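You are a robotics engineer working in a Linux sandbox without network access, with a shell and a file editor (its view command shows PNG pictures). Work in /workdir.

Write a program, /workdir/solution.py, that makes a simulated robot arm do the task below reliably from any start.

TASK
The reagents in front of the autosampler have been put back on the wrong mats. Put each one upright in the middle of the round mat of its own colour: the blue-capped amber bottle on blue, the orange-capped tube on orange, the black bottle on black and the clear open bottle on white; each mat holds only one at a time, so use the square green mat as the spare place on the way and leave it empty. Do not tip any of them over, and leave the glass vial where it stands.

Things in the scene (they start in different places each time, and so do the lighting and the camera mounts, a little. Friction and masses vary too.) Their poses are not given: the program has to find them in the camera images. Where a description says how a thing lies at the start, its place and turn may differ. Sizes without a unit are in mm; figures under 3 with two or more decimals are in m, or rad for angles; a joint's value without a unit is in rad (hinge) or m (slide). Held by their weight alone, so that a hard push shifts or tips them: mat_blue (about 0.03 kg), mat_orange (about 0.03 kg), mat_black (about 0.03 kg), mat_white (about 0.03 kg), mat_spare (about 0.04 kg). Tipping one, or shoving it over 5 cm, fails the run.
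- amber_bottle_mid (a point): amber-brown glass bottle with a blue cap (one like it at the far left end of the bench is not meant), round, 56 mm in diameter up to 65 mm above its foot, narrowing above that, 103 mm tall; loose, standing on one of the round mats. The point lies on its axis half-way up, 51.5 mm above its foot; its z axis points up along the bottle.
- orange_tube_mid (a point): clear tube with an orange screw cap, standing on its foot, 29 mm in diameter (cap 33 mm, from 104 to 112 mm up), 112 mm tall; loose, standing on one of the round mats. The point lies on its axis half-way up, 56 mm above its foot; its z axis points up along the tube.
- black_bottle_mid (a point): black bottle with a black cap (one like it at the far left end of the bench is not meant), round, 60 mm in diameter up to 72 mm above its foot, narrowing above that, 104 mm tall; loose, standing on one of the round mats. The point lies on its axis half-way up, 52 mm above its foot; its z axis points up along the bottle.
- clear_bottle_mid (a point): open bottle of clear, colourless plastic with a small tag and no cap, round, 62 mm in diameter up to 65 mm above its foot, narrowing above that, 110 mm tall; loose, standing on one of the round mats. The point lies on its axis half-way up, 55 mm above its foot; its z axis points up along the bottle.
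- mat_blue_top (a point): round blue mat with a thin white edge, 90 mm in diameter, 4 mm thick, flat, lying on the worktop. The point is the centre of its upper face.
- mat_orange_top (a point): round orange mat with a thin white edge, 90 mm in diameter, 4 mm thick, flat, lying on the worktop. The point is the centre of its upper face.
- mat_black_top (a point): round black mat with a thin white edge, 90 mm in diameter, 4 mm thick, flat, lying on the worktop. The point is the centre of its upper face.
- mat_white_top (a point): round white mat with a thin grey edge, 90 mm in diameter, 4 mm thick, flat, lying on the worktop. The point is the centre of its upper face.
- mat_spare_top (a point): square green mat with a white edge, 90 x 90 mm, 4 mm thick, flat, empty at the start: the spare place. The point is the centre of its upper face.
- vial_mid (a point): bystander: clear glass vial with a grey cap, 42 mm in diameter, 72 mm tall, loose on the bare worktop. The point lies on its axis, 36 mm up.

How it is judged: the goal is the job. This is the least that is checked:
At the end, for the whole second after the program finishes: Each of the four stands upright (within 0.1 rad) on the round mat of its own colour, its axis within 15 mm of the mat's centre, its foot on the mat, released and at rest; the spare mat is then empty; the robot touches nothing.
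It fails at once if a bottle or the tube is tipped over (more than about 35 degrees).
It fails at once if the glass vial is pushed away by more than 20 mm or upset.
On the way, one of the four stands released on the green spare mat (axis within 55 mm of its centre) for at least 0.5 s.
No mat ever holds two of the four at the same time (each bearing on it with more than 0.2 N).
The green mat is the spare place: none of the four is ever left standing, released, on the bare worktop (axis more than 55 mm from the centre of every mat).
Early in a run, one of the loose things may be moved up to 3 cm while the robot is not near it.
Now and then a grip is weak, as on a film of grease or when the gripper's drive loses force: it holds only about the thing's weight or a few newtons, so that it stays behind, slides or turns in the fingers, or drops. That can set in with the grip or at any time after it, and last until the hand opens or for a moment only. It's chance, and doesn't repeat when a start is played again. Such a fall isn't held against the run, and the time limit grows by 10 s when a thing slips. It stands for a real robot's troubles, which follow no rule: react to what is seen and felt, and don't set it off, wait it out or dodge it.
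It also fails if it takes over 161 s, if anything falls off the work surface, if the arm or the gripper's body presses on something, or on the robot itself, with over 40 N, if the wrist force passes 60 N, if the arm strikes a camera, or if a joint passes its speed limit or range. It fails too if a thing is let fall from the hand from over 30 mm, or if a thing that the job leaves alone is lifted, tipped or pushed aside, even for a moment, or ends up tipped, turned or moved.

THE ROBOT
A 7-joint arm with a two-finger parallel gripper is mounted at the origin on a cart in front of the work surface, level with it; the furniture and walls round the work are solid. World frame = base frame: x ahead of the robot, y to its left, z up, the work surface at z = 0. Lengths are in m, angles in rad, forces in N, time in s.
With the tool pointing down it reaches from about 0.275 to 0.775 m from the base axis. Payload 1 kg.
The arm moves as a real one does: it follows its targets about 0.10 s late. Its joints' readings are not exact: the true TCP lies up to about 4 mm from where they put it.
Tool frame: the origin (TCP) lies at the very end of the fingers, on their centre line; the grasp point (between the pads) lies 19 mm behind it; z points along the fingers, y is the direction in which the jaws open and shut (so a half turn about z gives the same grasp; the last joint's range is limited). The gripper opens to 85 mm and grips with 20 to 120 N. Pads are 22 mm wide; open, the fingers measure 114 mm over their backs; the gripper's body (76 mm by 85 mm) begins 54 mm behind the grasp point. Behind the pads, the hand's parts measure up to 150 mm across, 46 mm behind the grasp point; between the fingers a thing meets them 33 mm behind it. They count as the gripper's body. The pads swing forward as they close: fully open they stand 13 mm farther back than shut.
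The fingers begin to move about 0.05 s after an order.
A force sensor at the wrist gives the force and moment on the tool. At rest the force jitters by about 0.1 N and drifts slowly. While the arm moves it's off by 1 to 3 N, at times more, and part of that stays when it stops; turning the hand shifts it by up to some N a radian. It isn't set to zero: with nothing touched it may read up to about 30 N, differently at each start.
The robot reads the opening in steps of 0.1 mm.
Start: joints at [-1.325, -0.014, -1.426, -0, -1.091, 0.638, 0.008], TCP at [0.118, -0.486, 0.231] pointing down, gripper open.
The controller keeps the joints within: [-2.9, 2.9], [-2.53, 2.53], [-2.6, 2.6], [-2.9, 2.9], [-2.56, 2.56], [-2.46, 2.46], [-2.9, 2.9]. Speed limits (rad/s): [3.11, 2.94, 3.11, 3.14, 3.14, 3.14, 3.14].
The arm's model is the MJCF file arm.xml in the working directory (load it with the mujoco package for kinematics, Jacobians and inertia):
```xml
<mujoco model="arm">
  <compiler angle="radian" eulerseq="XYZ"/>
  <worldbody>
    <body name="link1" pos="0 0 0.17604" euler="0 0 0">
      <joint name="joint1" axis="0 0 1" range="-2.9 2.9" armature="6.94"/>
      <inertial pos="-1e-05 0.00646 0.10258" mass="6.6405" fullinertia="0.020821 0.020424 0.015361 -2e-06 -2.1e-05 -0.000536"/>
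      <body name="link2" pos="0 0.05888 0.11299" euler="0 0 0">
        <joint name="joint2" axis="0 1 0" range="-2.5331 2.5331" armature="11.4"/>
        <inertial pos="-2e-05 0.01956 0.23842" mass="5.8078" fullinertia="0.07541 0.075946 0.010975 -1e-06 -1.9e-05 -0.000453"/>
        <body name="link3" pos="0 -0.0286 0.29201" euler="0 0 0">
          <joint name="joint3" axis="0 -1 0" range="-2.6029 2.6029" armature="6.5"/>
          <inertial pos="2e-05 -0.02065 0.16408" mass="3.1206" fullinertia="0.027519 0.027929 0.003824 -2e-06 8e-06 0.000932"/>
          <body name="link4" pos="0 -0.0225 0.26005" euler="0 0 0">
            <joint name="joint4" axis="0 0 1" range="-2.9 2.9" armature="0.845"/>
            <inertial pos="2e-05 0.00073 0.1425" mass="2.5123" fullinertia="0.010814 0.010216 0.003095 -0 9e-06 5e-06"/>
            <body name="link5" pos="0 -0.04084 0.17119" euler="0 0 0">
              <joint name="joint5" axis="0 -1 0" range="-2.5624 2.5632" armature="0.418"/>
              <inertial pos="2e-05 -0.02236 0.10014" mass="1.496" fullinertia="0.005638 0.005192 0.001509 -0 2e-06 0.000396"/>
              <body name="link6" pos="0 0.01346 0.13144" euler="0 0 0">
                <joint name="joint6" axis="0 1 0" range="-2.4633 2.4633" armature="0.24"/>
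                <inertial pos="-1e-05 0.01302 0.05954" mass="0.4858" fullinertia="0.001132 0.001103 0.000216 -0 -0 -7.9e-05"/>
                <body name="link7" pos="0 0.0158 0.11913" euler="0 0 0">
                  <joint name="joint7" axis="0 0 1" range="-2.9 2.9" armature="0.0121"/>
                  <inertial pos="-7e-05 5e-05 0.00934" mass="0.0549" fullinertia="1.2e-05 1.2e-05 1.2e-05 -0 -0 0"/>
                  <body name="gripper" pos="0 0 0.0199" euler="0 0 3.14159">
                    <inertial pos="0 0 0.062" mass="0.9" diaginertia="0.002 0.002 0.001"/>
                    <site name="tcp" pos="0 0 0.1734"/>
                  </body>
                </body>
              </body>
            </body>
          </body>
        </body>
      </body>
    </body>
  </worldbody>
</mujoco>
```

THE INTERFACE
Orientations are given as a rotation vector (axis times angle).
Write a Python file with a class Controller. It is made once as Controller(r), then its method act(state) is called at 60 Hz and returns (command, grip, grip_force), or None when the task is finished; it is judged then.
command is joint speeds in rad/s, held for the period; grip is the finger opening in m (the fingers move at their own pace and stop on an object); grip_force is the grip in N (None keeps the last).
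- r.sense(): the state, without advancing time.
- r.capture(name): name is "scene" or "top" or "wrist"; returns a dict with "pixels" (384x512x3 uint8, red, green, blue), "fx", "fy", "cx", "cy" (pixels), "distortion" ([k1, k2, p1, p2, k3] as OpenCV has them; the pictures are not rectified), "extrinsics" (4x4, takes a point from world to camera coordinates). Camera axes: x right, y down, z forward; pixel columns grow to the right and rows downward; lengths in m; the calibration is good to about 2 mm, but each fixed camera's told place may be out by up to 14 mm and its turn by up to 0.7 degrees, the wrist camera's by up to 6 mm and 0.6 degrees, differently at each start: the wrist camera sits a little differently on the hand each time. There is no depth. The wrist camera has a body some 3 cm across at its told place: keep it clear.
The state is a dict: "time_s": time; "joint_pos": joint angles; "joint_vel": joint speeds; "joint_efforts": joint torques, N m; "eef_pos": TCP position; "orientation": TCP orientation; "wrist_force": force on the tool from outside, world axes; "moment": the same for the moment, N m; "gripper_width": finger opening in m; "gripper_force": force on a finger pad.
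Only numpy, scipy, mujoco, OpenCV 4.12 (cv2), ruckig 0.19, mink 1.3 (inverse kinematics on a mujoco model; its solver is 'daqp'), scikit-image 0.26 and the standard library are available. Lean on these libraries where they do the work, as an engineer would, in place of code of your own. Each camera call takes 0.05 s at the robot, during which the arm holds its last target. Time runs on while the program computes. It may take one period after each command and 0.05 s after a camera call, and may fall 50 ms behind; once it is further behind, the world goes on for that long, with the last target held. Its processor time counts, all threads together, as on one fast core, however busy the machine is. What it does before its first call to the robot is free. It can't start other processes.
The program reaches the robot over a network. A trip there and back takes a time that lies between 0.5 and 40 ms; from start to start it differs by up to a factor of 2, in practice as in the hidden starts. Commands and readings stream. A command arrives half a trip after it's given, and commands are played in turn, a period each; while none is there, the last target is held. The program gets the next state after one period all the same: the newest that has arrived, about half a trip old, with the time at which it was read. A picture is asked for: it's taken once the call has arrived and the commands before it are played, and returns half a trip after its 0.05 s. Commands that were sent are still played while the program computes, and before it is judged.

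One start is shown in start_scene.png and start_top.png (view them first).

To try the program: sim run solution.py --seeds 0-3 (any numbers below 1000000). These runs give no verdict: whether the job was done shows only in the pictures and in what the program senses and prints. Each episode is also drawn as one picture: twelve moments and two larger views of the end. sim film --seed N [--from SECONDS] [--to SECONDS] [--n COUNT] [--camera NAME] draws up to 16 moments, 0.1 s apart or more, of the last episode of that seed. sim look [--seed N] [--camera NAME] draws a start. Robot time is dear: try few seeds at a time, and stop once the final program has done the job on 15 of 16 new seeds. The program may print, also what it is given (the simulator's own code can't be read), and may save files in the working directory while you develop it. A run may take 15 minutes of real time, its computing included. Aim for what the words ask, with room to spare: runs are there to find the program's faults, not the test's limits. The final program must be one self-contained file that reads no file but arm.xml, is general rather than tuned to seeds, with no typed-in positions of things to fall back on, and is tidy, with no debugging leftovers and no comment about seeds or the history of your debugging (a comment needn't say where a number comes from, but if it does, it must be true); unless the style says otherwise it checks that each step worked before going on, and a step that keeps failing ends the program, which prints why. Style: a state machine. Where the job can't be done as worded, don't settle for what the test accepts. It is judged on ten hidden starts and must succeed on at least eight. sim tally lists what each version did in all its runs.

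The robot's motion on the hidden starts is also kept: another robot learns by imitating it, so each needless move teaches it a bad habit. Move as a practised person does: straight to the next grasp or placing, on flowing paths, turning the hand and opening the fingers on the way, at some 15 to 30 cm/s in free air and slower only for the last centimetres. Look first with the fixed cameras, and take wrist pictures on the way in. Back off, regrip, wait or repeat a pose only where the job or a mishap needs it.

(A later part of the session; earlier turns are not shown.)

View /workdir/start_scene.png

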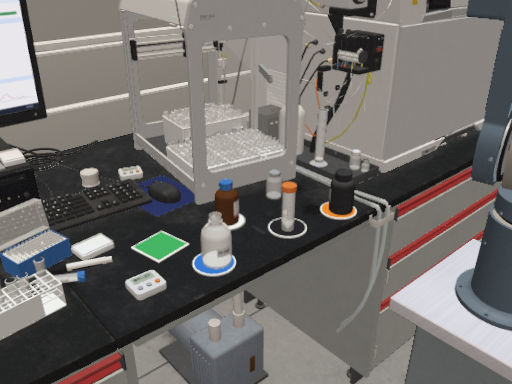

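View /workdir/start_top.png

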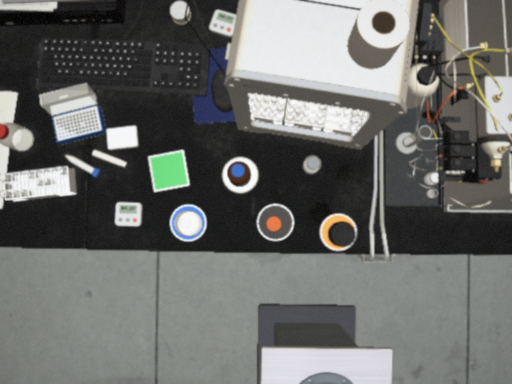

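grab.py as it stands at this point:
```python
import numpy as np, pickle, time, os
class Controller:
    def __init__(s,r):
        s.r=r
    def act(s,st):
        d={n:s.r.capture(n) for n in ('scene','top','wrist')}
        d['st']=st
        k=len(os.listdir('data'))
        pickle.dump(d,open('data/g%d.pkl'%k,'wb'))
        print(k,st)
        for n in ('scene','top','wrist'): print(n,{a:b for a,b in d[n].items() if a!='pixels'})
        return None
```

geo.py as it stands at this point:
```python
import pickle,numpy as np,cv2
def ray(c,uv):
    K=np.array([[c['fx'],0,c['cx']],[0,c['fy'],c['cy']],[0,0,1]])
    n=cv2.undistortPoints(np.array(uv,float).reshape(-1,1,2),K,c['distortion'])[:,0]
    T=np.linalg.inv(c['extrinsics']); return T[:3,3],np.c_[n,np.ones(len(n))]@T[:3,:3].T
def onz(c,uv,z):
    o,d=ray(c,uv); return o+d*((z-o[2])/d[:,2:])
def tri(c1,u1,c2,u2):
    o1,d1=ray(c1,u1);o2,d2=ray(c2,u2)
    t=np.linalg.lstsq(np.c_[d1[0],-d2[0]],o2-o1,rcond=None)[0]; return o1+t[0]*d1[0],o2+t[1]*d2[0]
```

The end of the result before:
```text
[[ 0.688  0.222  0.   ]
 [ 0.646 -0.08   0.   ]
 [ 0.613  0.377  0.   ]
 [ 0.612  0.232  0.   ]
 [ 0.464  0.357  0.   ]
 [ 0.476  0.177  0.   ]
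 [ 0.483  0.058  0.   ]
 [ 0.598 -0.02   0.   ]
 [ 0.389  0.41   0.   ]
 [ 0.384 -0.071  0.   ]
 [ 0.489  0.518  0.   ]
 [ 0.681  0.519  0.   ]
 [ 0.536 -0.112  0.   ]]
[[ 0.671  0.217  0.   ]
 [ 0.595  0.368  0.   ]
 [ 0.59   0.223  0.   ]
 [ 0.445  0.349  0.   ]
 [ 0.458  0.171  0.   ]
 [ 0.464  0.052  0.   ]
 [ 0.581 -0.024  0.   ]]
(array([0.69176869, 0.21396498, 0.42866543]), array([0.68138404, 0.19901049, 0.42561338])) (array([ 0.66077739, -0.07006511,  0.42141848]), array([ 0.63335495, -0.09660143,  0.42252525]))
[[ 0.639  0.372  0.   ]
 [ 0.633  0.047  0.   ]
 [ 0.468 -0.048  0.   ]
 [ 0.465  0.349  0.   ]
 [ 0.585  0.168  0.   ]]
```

```bash
cd /workdir; cat > explore.py <<'E'
import numpy as np, pickle, mujoco, mink
from scipy.spatial.transform import Rotation as R, Slerp
DT=1/60
def tool(az,lean=0):
    M=np.array([[np.cos(az),np.sin(az),0],[np.sin(az),-np.cos(az),0],[0,0,-1.]])
    return M@R.from_rotvec([0,-lean,0]).as_matrix()
class Controller:
    def __init__(s,r):
        s.r=r; s.m=mujoco.MjModel.from_xml_path('arm.xml'); s.c=mink.Configuration(s.m)
        s.t=mink.FrameTask('tcp','site',1,0.3); s.p=mink.PostureTask(s.m,0.003)
        s.g=s.run(); s.log=[]; s.pics=[]; s.w=0.085
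    def act(s,st):
        s.st=st
        return next(s.g,None)
    def move(s,p,az,T,snap=None):
        p=np.array(p);n=int(T/DT)
        for i in range(1,n+1):
            u=i/n;u=u**3*(10-15*u+6*u*u)
            s.t.set_target(mink.SE3.from_rotation_and_translation(mink.SO3.from_matrix(tool(s.az+(az-s.az)*u)),s.pos+(p-s.pos)*u))
            s.p.set_target(s.c.q)
            v=mink.solve_ik(s.c,[s.t,s.p],DT,'daqp',1e-8); s.c.integrate_inplace(v,DT)
            s.log.append((s.st,s.c.q.copy()))
            yield v,s.w,40
            if snap and i==int(n*snap): s.snap(('wrist',))
        s.pos=p;s.az=az
    def hold(s,T):
        yield from s.move(s.pos,s.az,T)
    def snap(s,names=('wrist',)):
        for n in names:
            c=s.r.capture(n);c['name']=n;c['before']=s.st;c['after']=s.r.sense();c['k']=len(s.log);s.pics.append(c)
    def run(s):
        s.c.update(s.st['joint_pos']);s.pos=s.st['eef_pos'];M=R.from_rotvec(s.st['orientation']).as_matrix();s.az=np.arctan2(M[1,0],M[0,0])
        s.snap(('top','scene','wrist'))
        yield from s.move([.47,.055,.22],2.6,4)
        for p in ([.47,.055,.22],[.47,.055,.15],[.455,.355,.2],[.455,.355,.14],[.595,.372,.2],[.595,.372,.14],[.585,.228,.2],[.585,.228,.14]):
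            yield from s.move(p,2.6,1.6 if abs(p[1]-s.pos[1])>.2 else 1.,snap=.6)
            yield from s.hold(.3)
            s.snap()
            print(s.st['joint_pos'].round(2),(s.st['joint_pos']-s.c.q).round(4),s.st['wrist_force'].round(1))
        s.snap(('top','scene'))
        for w in (.06,.045,.03):
            s.w=w
            yield from s.hold(.5)
            s.snap()
        pickle.dump((s.pics,s.log),open('data/e0.pkl','wb'))
E
sim run explore.py --seeds 0 --film
```

```text
seed 0: ran (19.07 s, 0.05 s of it while the program computed)
  peaks (forces smoothed over 0.04 s; joint_speed as a share of its limit): {'wrist_N': 2.19, 'joint_speed': 0.33}
  printed:
    [ 0.12 -0.09 -1.52  0.   -1.12  0.59 -2.48] [ 0.0002 -0.0004  0.0007  0.0001  0.0001  0.     -0.0001] [  6.7   3.2 -17.7]
    [ 0.12 -0.07 -1.64  0.   -1.08  0.49 -2.48] [ 0.0002  0.      0.0001  0.0001  0.0002  0.0001 -0.0001] [  6.7   3.3 -17.4]
    [ 0.67  0.22 -1.26  0.   -0.97  0.69 -1.93] [-0.0003 -0.001  -0.0007  0.0001 -0.0002 -0.0003 -0.    ] [  6.9   3.  -17.6]
    [ 0.67  0.25 -1.35  0.   -0.94  0.6  -1.93] [ 0.0002  0.      0.0003  0.0001  0.0002  0.0001 -0.    ] [  6.8   3.1 -17.4]
    [ 0.57  0.62 -0.8  -0.   -0.78  0.93 -2.04] [ 0.0013  0.0022  0.0007 -0.0002  0.0001 -0.0008  0.0004] [  6.9   3.3 -17.5]
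    [ 0.56  0.63 -0.9  -0.   -0.77  0.84 -2.04] [ 0.     -0.0004  0.     -0.0002  0.0002  0.     -0.    ] [  7.1   3.3 -17.4]
    [ 0.38  0.37 -1.09 -0.   -0.9   0.78 -2.22] [-0.0007 -0.0008  0.0011 -0.0002  0.0003 -0.     -0.0001] [  6.8   3.3 -17.4]
    [ 0.38  0.4  -1.18 -0.   -0.87  0.69 -2.22] [ 0.     -0.0001  0.0002 -0.0002  0.      0.     -0.0001] [  7.2   3.4 -17.5]
seed 0 drawn, picture: /workdir/pics/film_2_0.png
1 run
```

```bash
cd /workdir; python -c "
import pickle,cv2,numpy as np
P,L=pickle.load(open('data/e0.pkl','rb'))
W=[p for p in P if p['name']=='wrist'][1:]
im=[p['pixels'][...,::-1] for p in W]
cv2.imwrite('a.png',np.vstack([np.hstack(im[i:i+4]) for i in range(0,16,4)]))
cv2.imwrite('b.png',np.vstack([np.hstack([cv2.resize(P[-4]['pixels'][...,::-1],None,fx=1.5,fy=1.5),cv2.resize(P[-5]['pixels'][...,::-1],None,fx=1.5,fy=1.5)]),np.hstack(im[-3:])]))
for p in W[:6]: print(p['before']['time_s'],p['after']['time_s'],p['before']['eef_pos'],p['after']['eef_pos'],np.linalg.inv(p['extrinsics'])[:3,3],p.keys())
"
```

View /workdir/a.png

View /workdir/b.png

View /workdir/pics/film_2_0.png

```text
4.75 4.8 [0.47030299 0.05507939 0.22057265] [0.47030072 0.05513896 0.22054968] [0.39835343 0.08151361 0.36309651] dict_keys(['pixels', 'fx', 'fy', 'cx', 'cy', 'distortion', 'extrinsics', 'name', 'before', 'after', 'k'])
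5.5 5.55 [0.47030743 0.05516509 0.22057816] [0.47031434 0.05516369 0.22057555] [0.39836313 0.0815731  0.3631083 ] dict_keys(['pixels', 'fx', 'fy', 'cx', 'cy', 'distortion', 'extrinsics', 'name', 'before', 'after', 'k'])
6.15 6.2 [0.47004045 0.05511381 0.18340705] [0.4696934  0.05509428 0.17668983] [0.39825531 0.08156037 0.32600107] dict_keys(['pixels', 'fx', 'fy', 'cx', 'cy', 'distortion', 'extrinsics', 'name', 'before', 'after', 'k'])
6.9 6.95 [0.47008693 0.05511968 0.1500577 ] [0.47007872 0.05512689 0.15005912] [0.39828752 0.08156433 0.29264851] dict_keys(['pixels', 'fx', 'fy', 'cx', 'cy', 'distortion', 'extrinsics', 'name', 'before', 'after', 'k'])
7.9 7.9583 [0.46112272 0.22800409 0.17868332] [0.4603023  0.24743529 0.18194373] [0.38893705 0.25412644 0.32113568] dict_keys(['pixels', 'fx', 'fy', 'cx', 'cy', 'distortion', 'extrinsics', 'name', 'before', 'after', 'k'])
8.9083 8.9583 [0.45493925 0.35477739 0.20020688] [0.45492019 0.35474192 0.2002054 ] [0.38315289 0.38121602 0.34280582] dict_keys(['pixels', 'fx', 'fy', 'cx', 'cy', 'distortion', 'extrinsics', 'name', 'before', 'after', 'k'])
```

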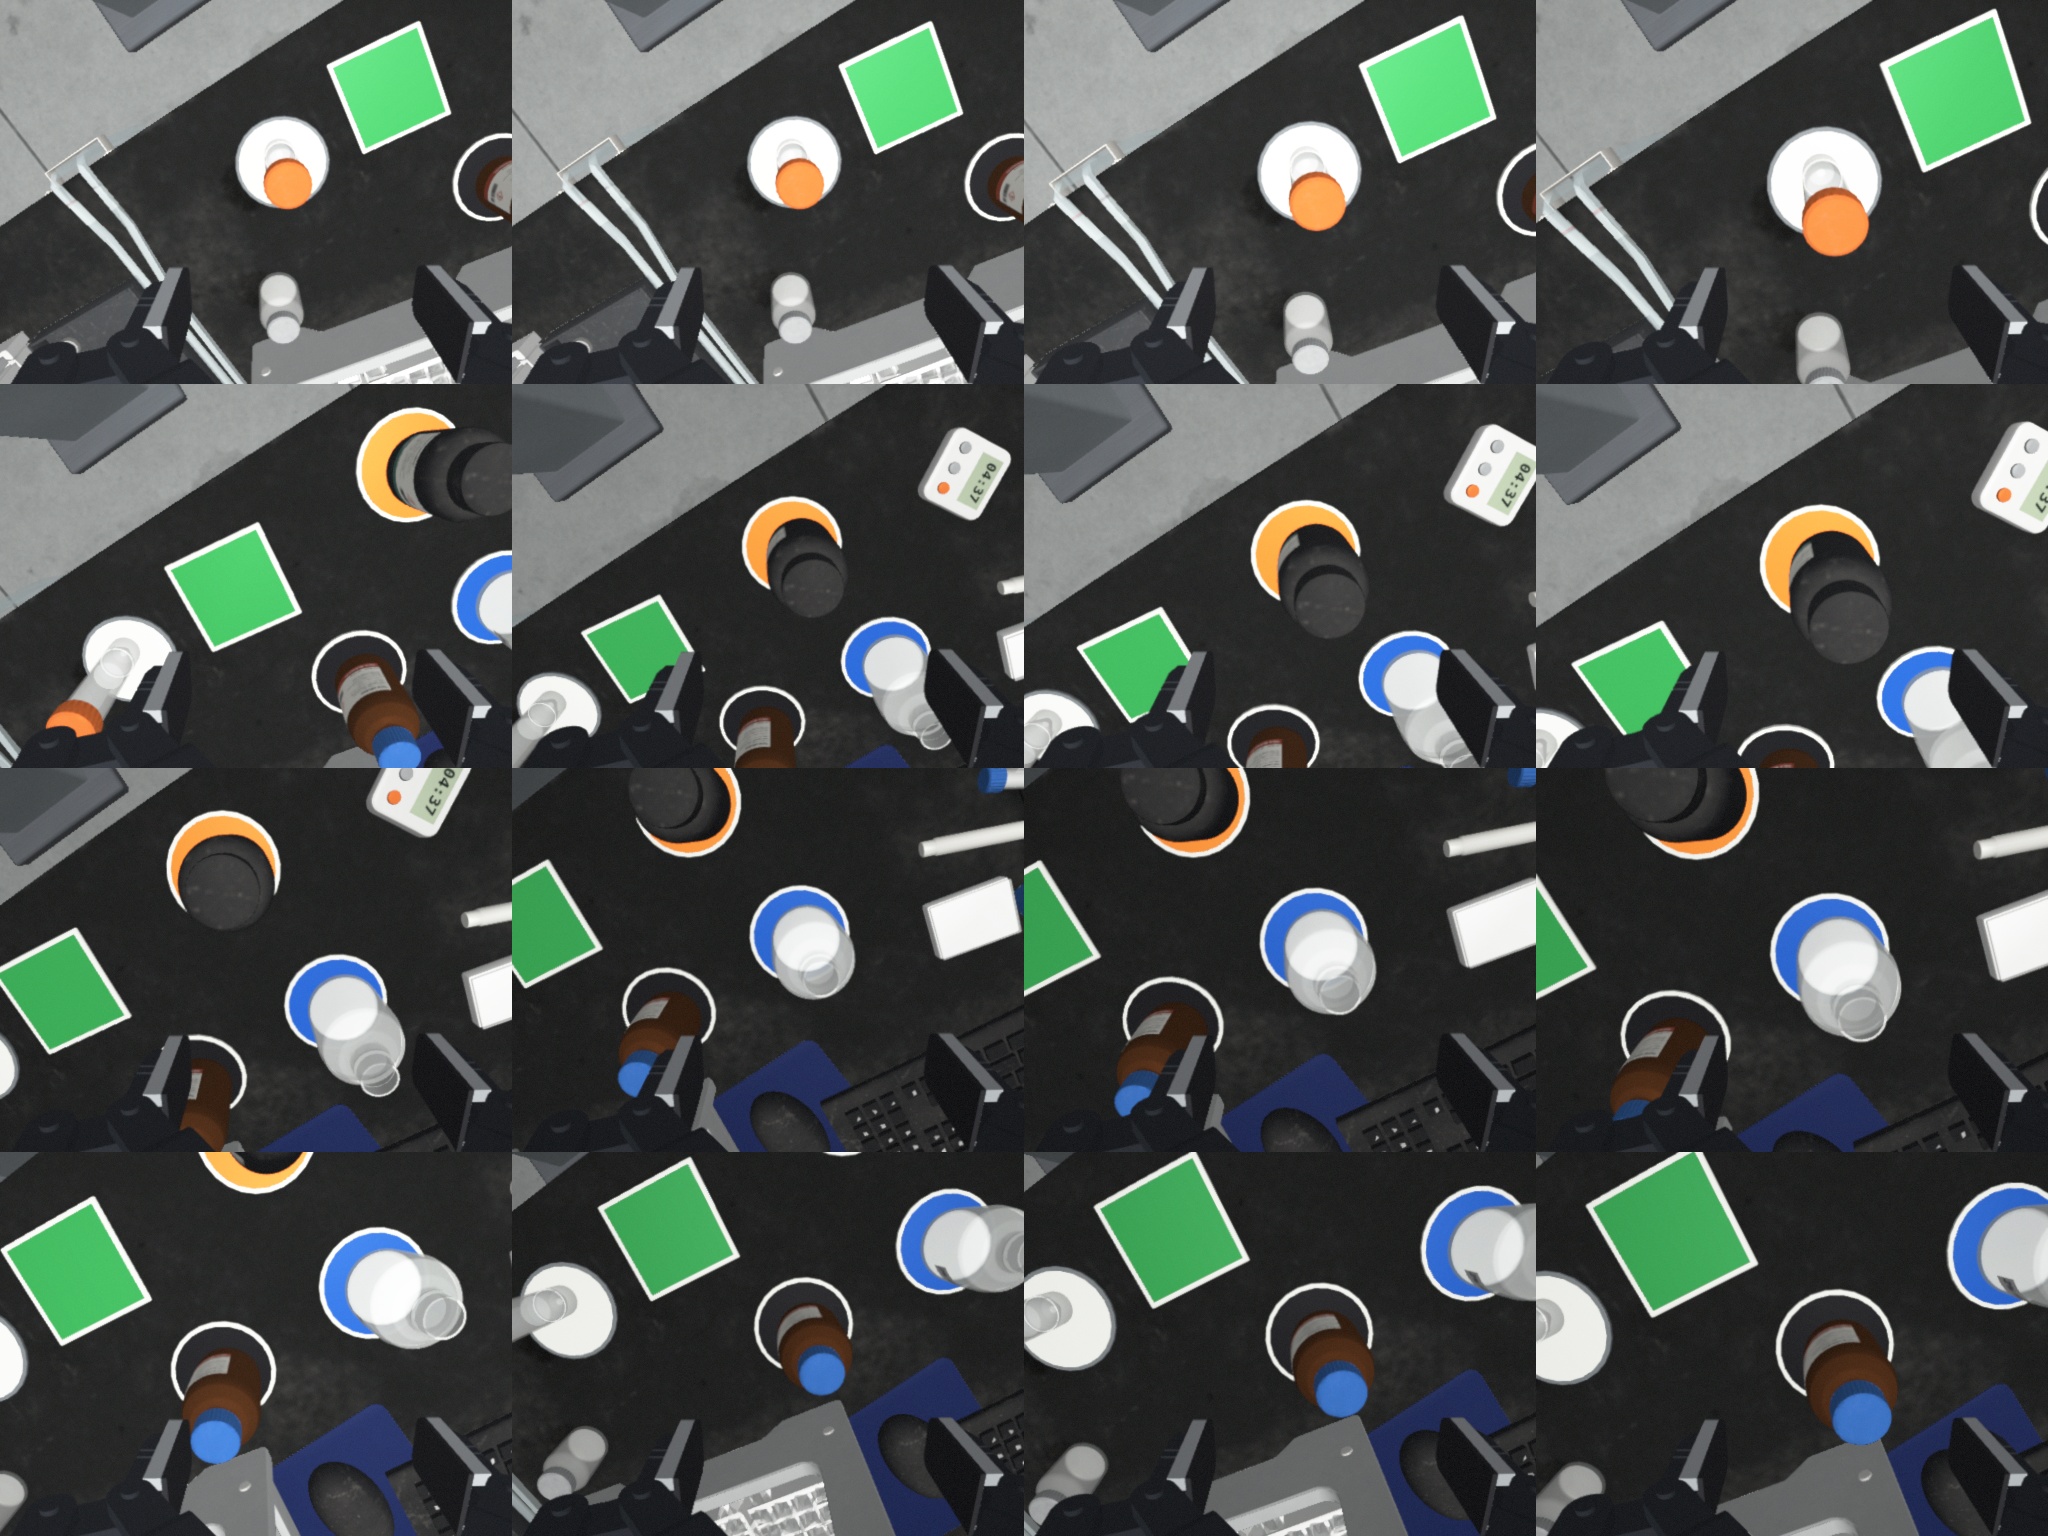

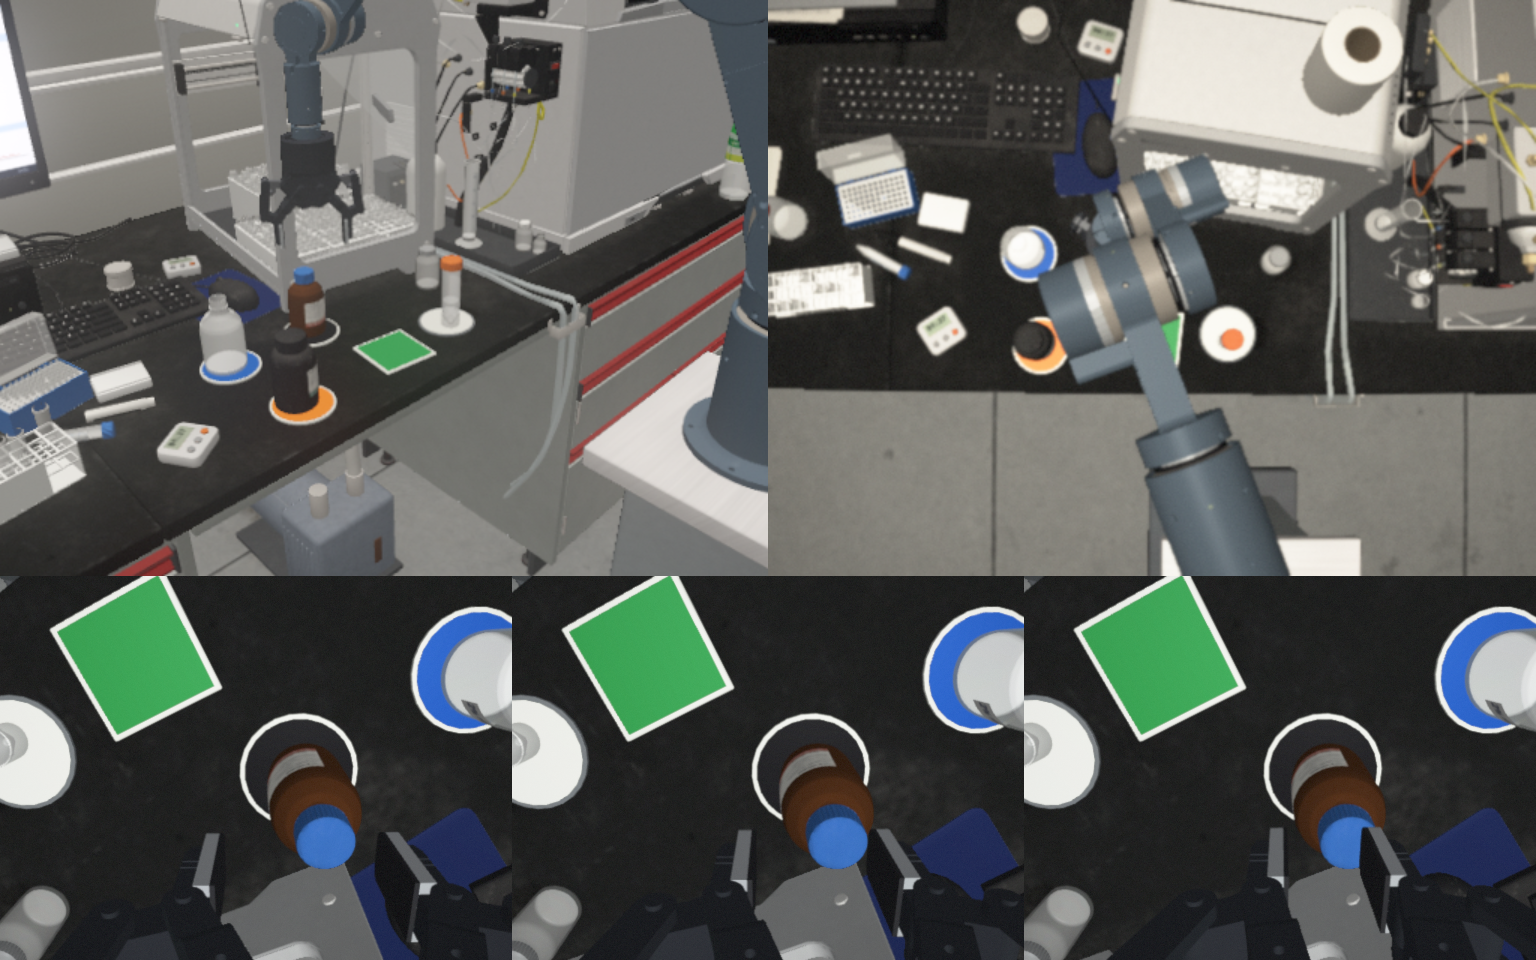

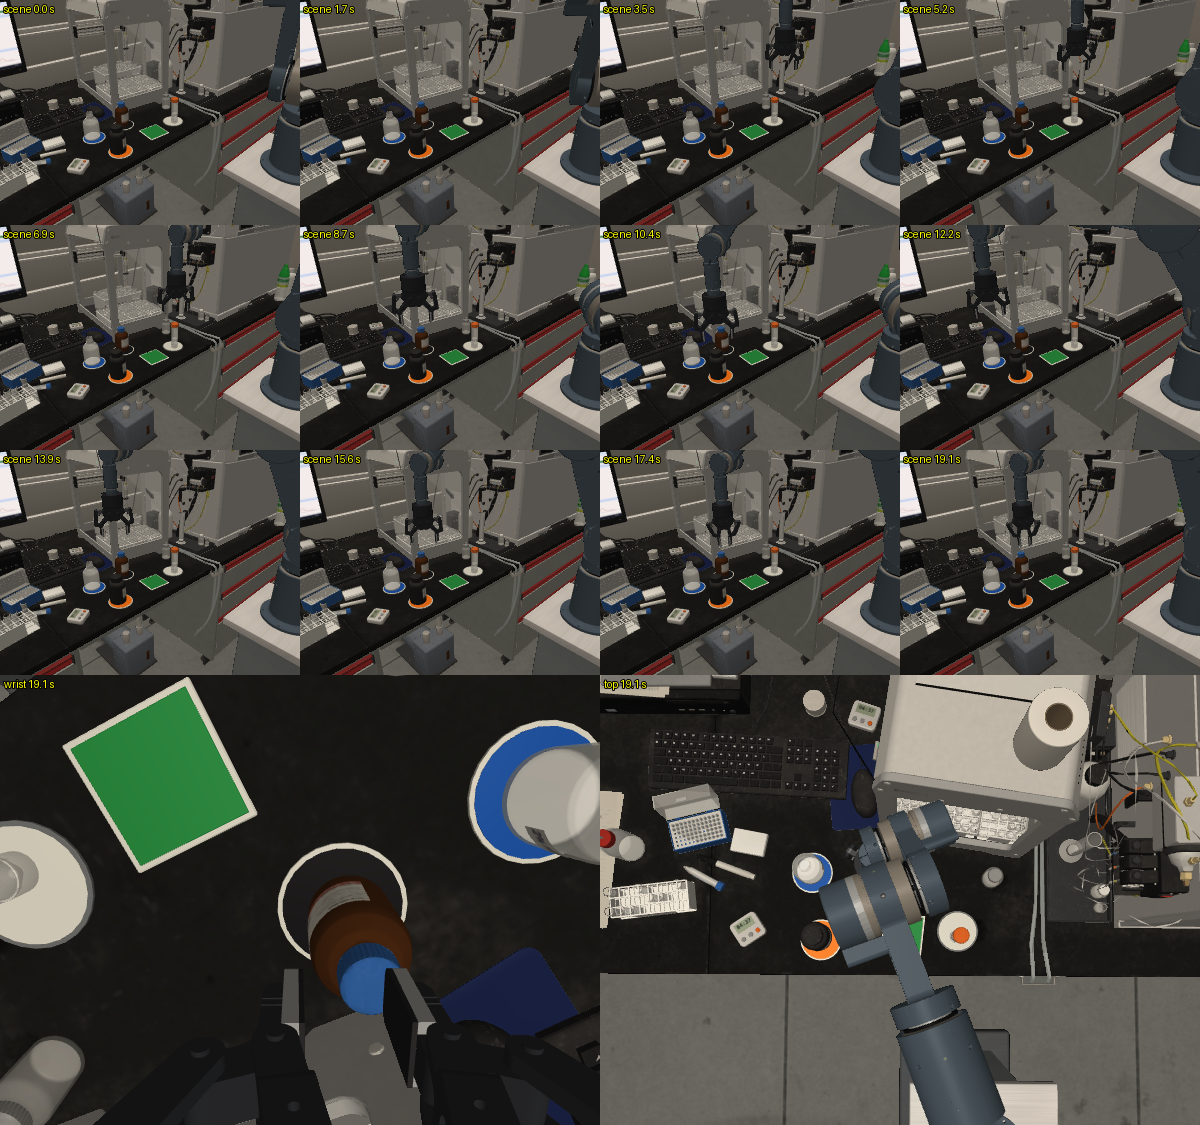

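```bash
cd /workdir; python -c "
import pickle,cv2,numpy as np
P,L=pickle.load(open('data/e0.pkl','rb'))
W=[p for p in P if p['name']=='wrist']
def z(i,x,y,w=128,g=.7): return cv2.resize((255*(W[i]['pixels'][y:y+w,x:x+w,::-1]/255)**g).astype('u1'),(512,512),interpolation=cv2.INTER_CUBIC)
cv2.imwrite('a.png',np.vstack([np.hstack([z(0,100,250),z(0,384,250),z(8,100,250),z(8,384,250)]),np.hstack([z(8,230,110,190),z(9,270,170,170),z(13,150,160,170),z(4,210,110,160)]),np.hstack([z(5,340,0,170),z(12,240,110,180),z(13,310,50,170),z(5,30,220,160)])]))
"; sim run grab.py --seeds 1-6 | grep -c ran
```

View /workdir/a.png

```text
6
```

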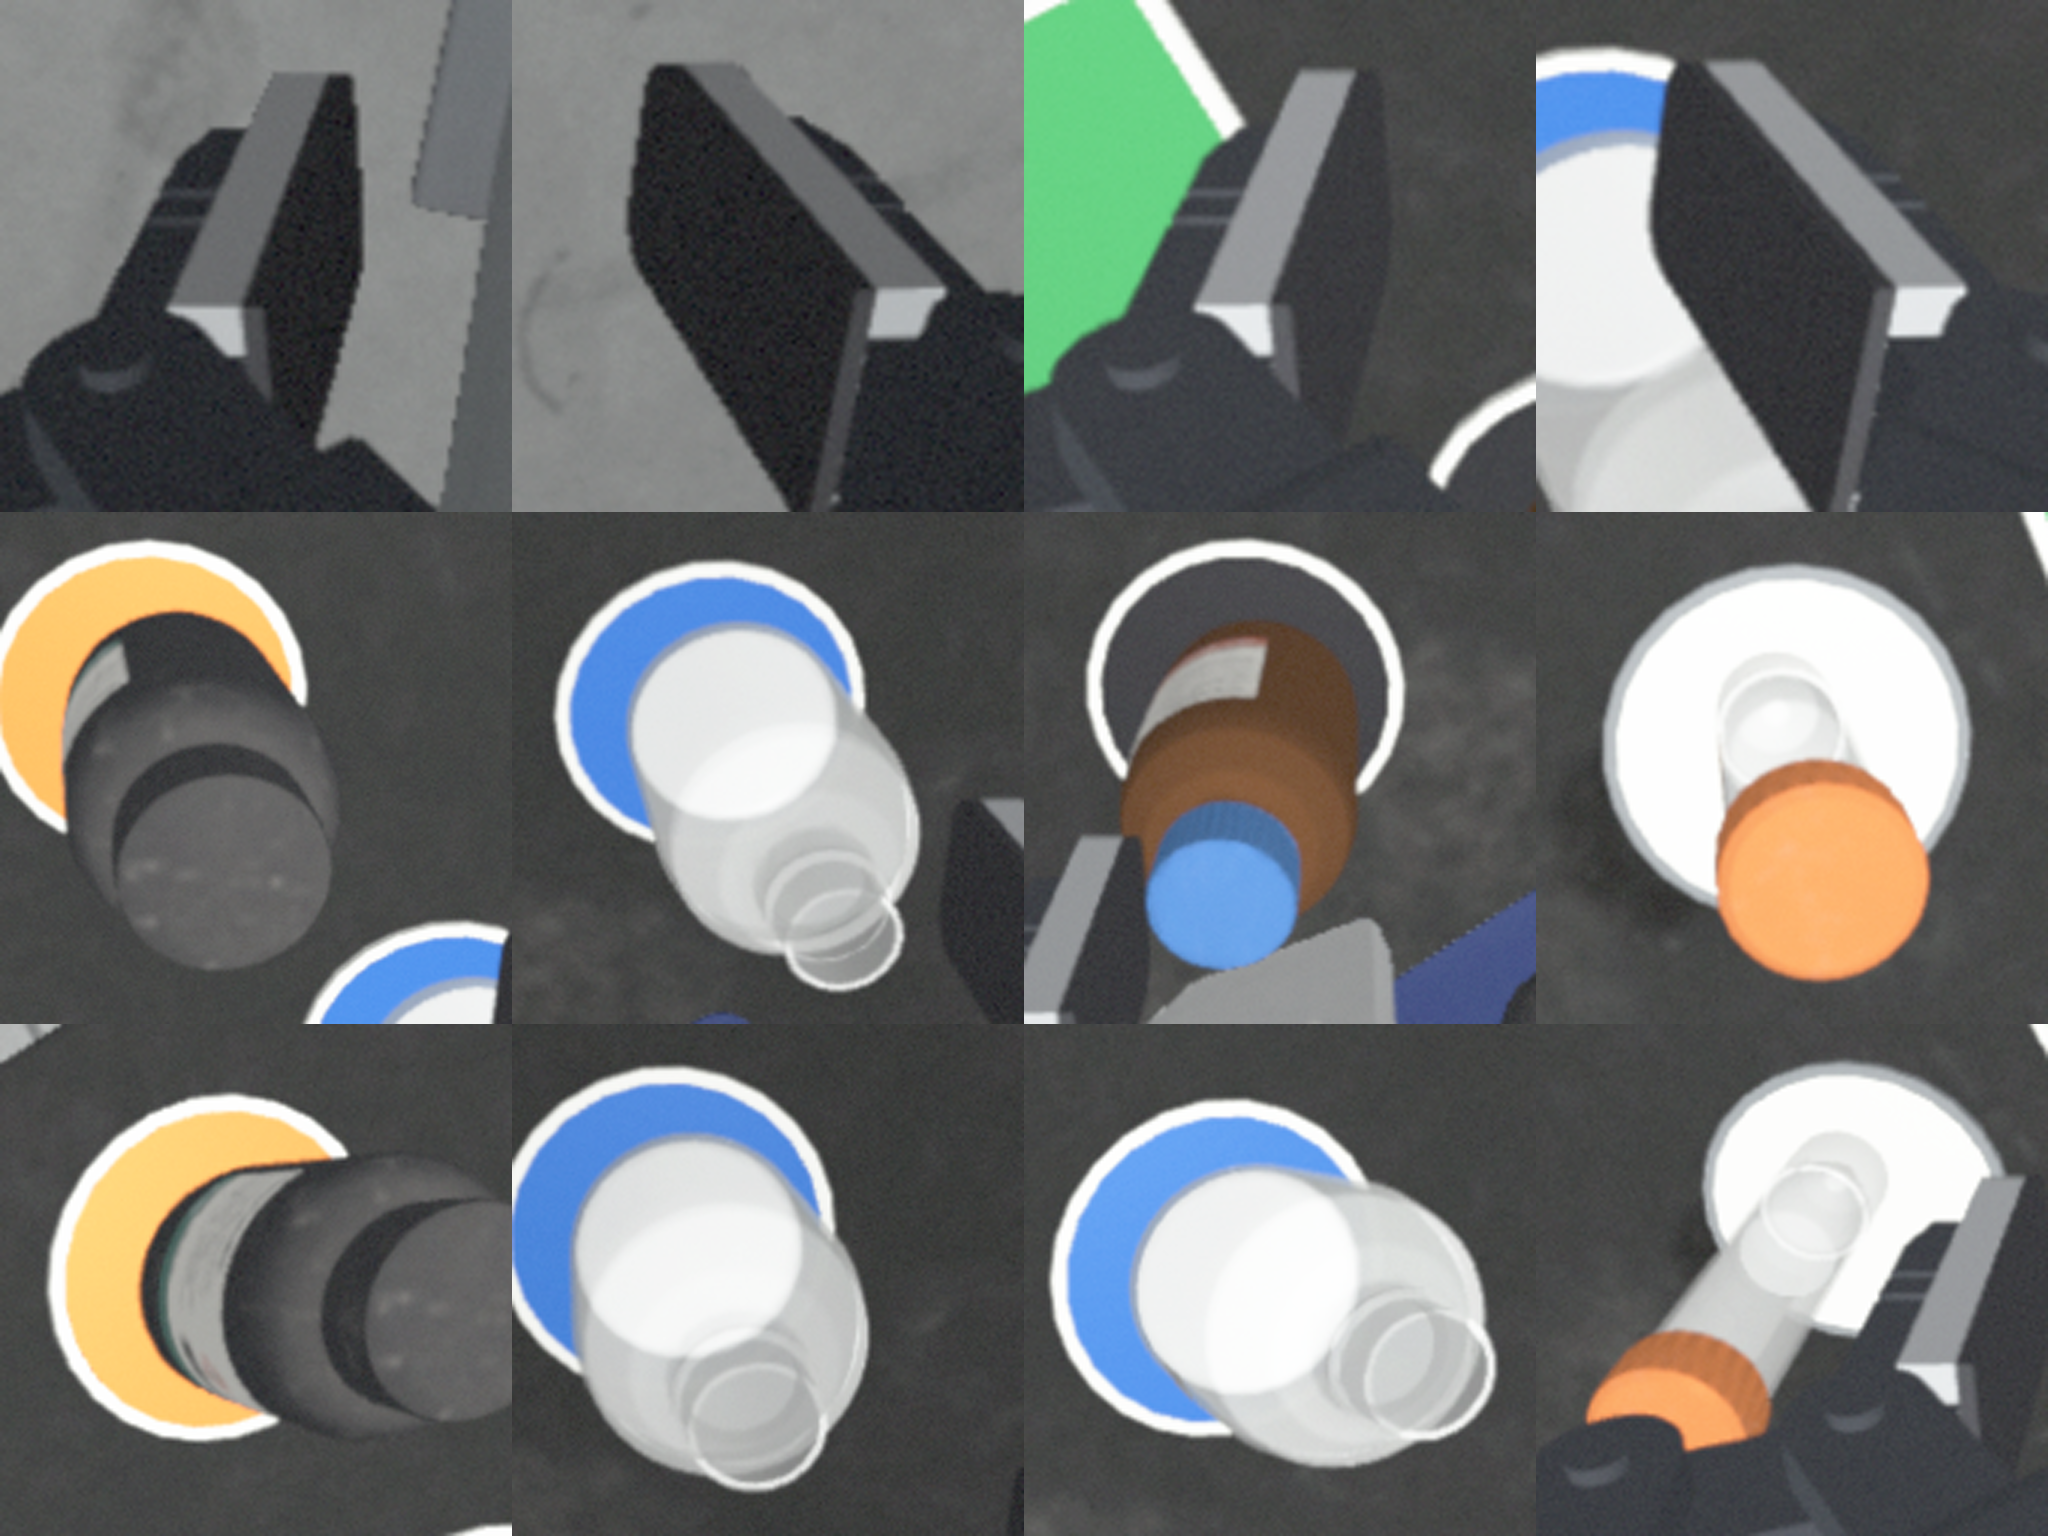

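```bash
cd /workdir; cat > fing.py <<'E'
from geo import *
import glob
from scipy.spatial.transform import Rotation as R
rows=[]
for f in sorted(glob.glob('data/g*.pkl')):
    d=pickle.load(open(f,'rb'));c=d['wrist']
    T=np.eye(4);T[:3,:3]=R.from_rotvec(d['st']['orientation']).as_matrix();T[:3,3]=d['st']['eef_pos']
    X=np.linalg.inv(T)@np.linalg.inv(c['extrinsics'])
    g=c['pixels'].mean(2); out=[]
    for side,(x0,x1) in ((1,(110,200)),(-1,(430,512))):
        w=g[285:375,x0:x1]; hi=np.sort(w.ravel())[-30]
        n,l,s,ce=cv2.connectedComponentsWithStats((w>.78*hi).astype('u1'));k=1+s[1:,4].argmax()
        ys,xs=np.nonzero(l==k); top=ys.min(); xx=xs[ys<=top+3]; u=(xx.max()+.5 if side>0 else xx.min()-.5)+x0
        cc=dict(c,extrinsics=np.linalg.inv(X)); o,dd=ray(cc,[(u,top+285-.5)]); out.append(dd[0])
    t=(0.011-o[0])/np.array([out[0][0],out[1][0]])
    print(f,(X[:3,3]*1e3).round(1),R.from_matrix(X[:3,:3]).as_euler('xyz',True).round(2),round(c['fx']),[((o+a*b)*1e3).round(1) for a,b in zip(t,out)],hi,d['st']['gripper_width'], np.linalg.inv(d['top']['extrinsics'])[:3,3].round(3))
    rows.append(c['pixels'][230:,:,::-1])
rows.append(rows[0]*0)
cv2.imwrite('a.png',np.vstack([np.hstack(rows[i:i+2]) for i in range(0,8,2)]))
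E
python fing.py
```

View /workdir/a.png

```text
data/g0.pkl [  75.1  -14.3 -142.6] [-1.715e+01 -7.000e-02  9.003e+01] 385 [array([ 11. , -40.9, -57.4]), array([ 11. ,  43.4, -56. ])] 160.33333333333334 0.085428 [0.452 0.186 1.383]
data/g2.pkl [  75.1  -14.3 -142.6] [-1.714e+01 -7.000e-02  9.004e+01] 385 [array([ 11. , -47.1, -55.4]), array([ 11. ,  38.1, -54.5])] 177.66666666666666 0.085428 [0.442 0.178 1.372]
data/g3.pkl [  75.1  -14.3 -142.6] [-1.715e+01 -7.000e-02  9.004e+01] 385 [array([ 11. , -44.2, -53.1]), array([ 11. ,  44.5, -52.4])] 192.0 0.085428 [0.45  0.167 1.403]
data/g4.pkl [  75.1  -14.3 -142.6] [-1.714e+01 -7.000e-02  9.004e+01] 385 [array([ 11. , -44.9, -44.8]), array([ 11. ,  45.3, -43.9])] 227.66666666666666 0.085428 [0.446 0.176 1.365]
data/g5.pkl [  75.1  -14.3 -142.6] [-1.714e+01 -7.000e-02  9.004e+01] 385 [array([ 11. , -41.7, -56.1]), array([ 11. ,  40.6, -56.8])] 182.33333333333334 0.085428 [0.435 0.167 1.41 ]
data/g6.pkl [  75.1  -14.3 -142.6] [-1.715e+01 -7.000e-02  9.004e+01] 385 [array([ 11. , -45.1, -41.6]), array([ 11. ,  49.1, -42.3])] 236.66666666666666 0.085428 [0.421 0.174 1.399]
data/g7.pkl [  75.1  -14.3 -142.6] [-1.714e+01 -7.000e-02  9.003e+01] 385 [array([ 11. , -42.4, -55.7]), array([ 11. ,  45.8, -54.7])] 206.0 0.085428 [0.426 0.158 1.402]
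```

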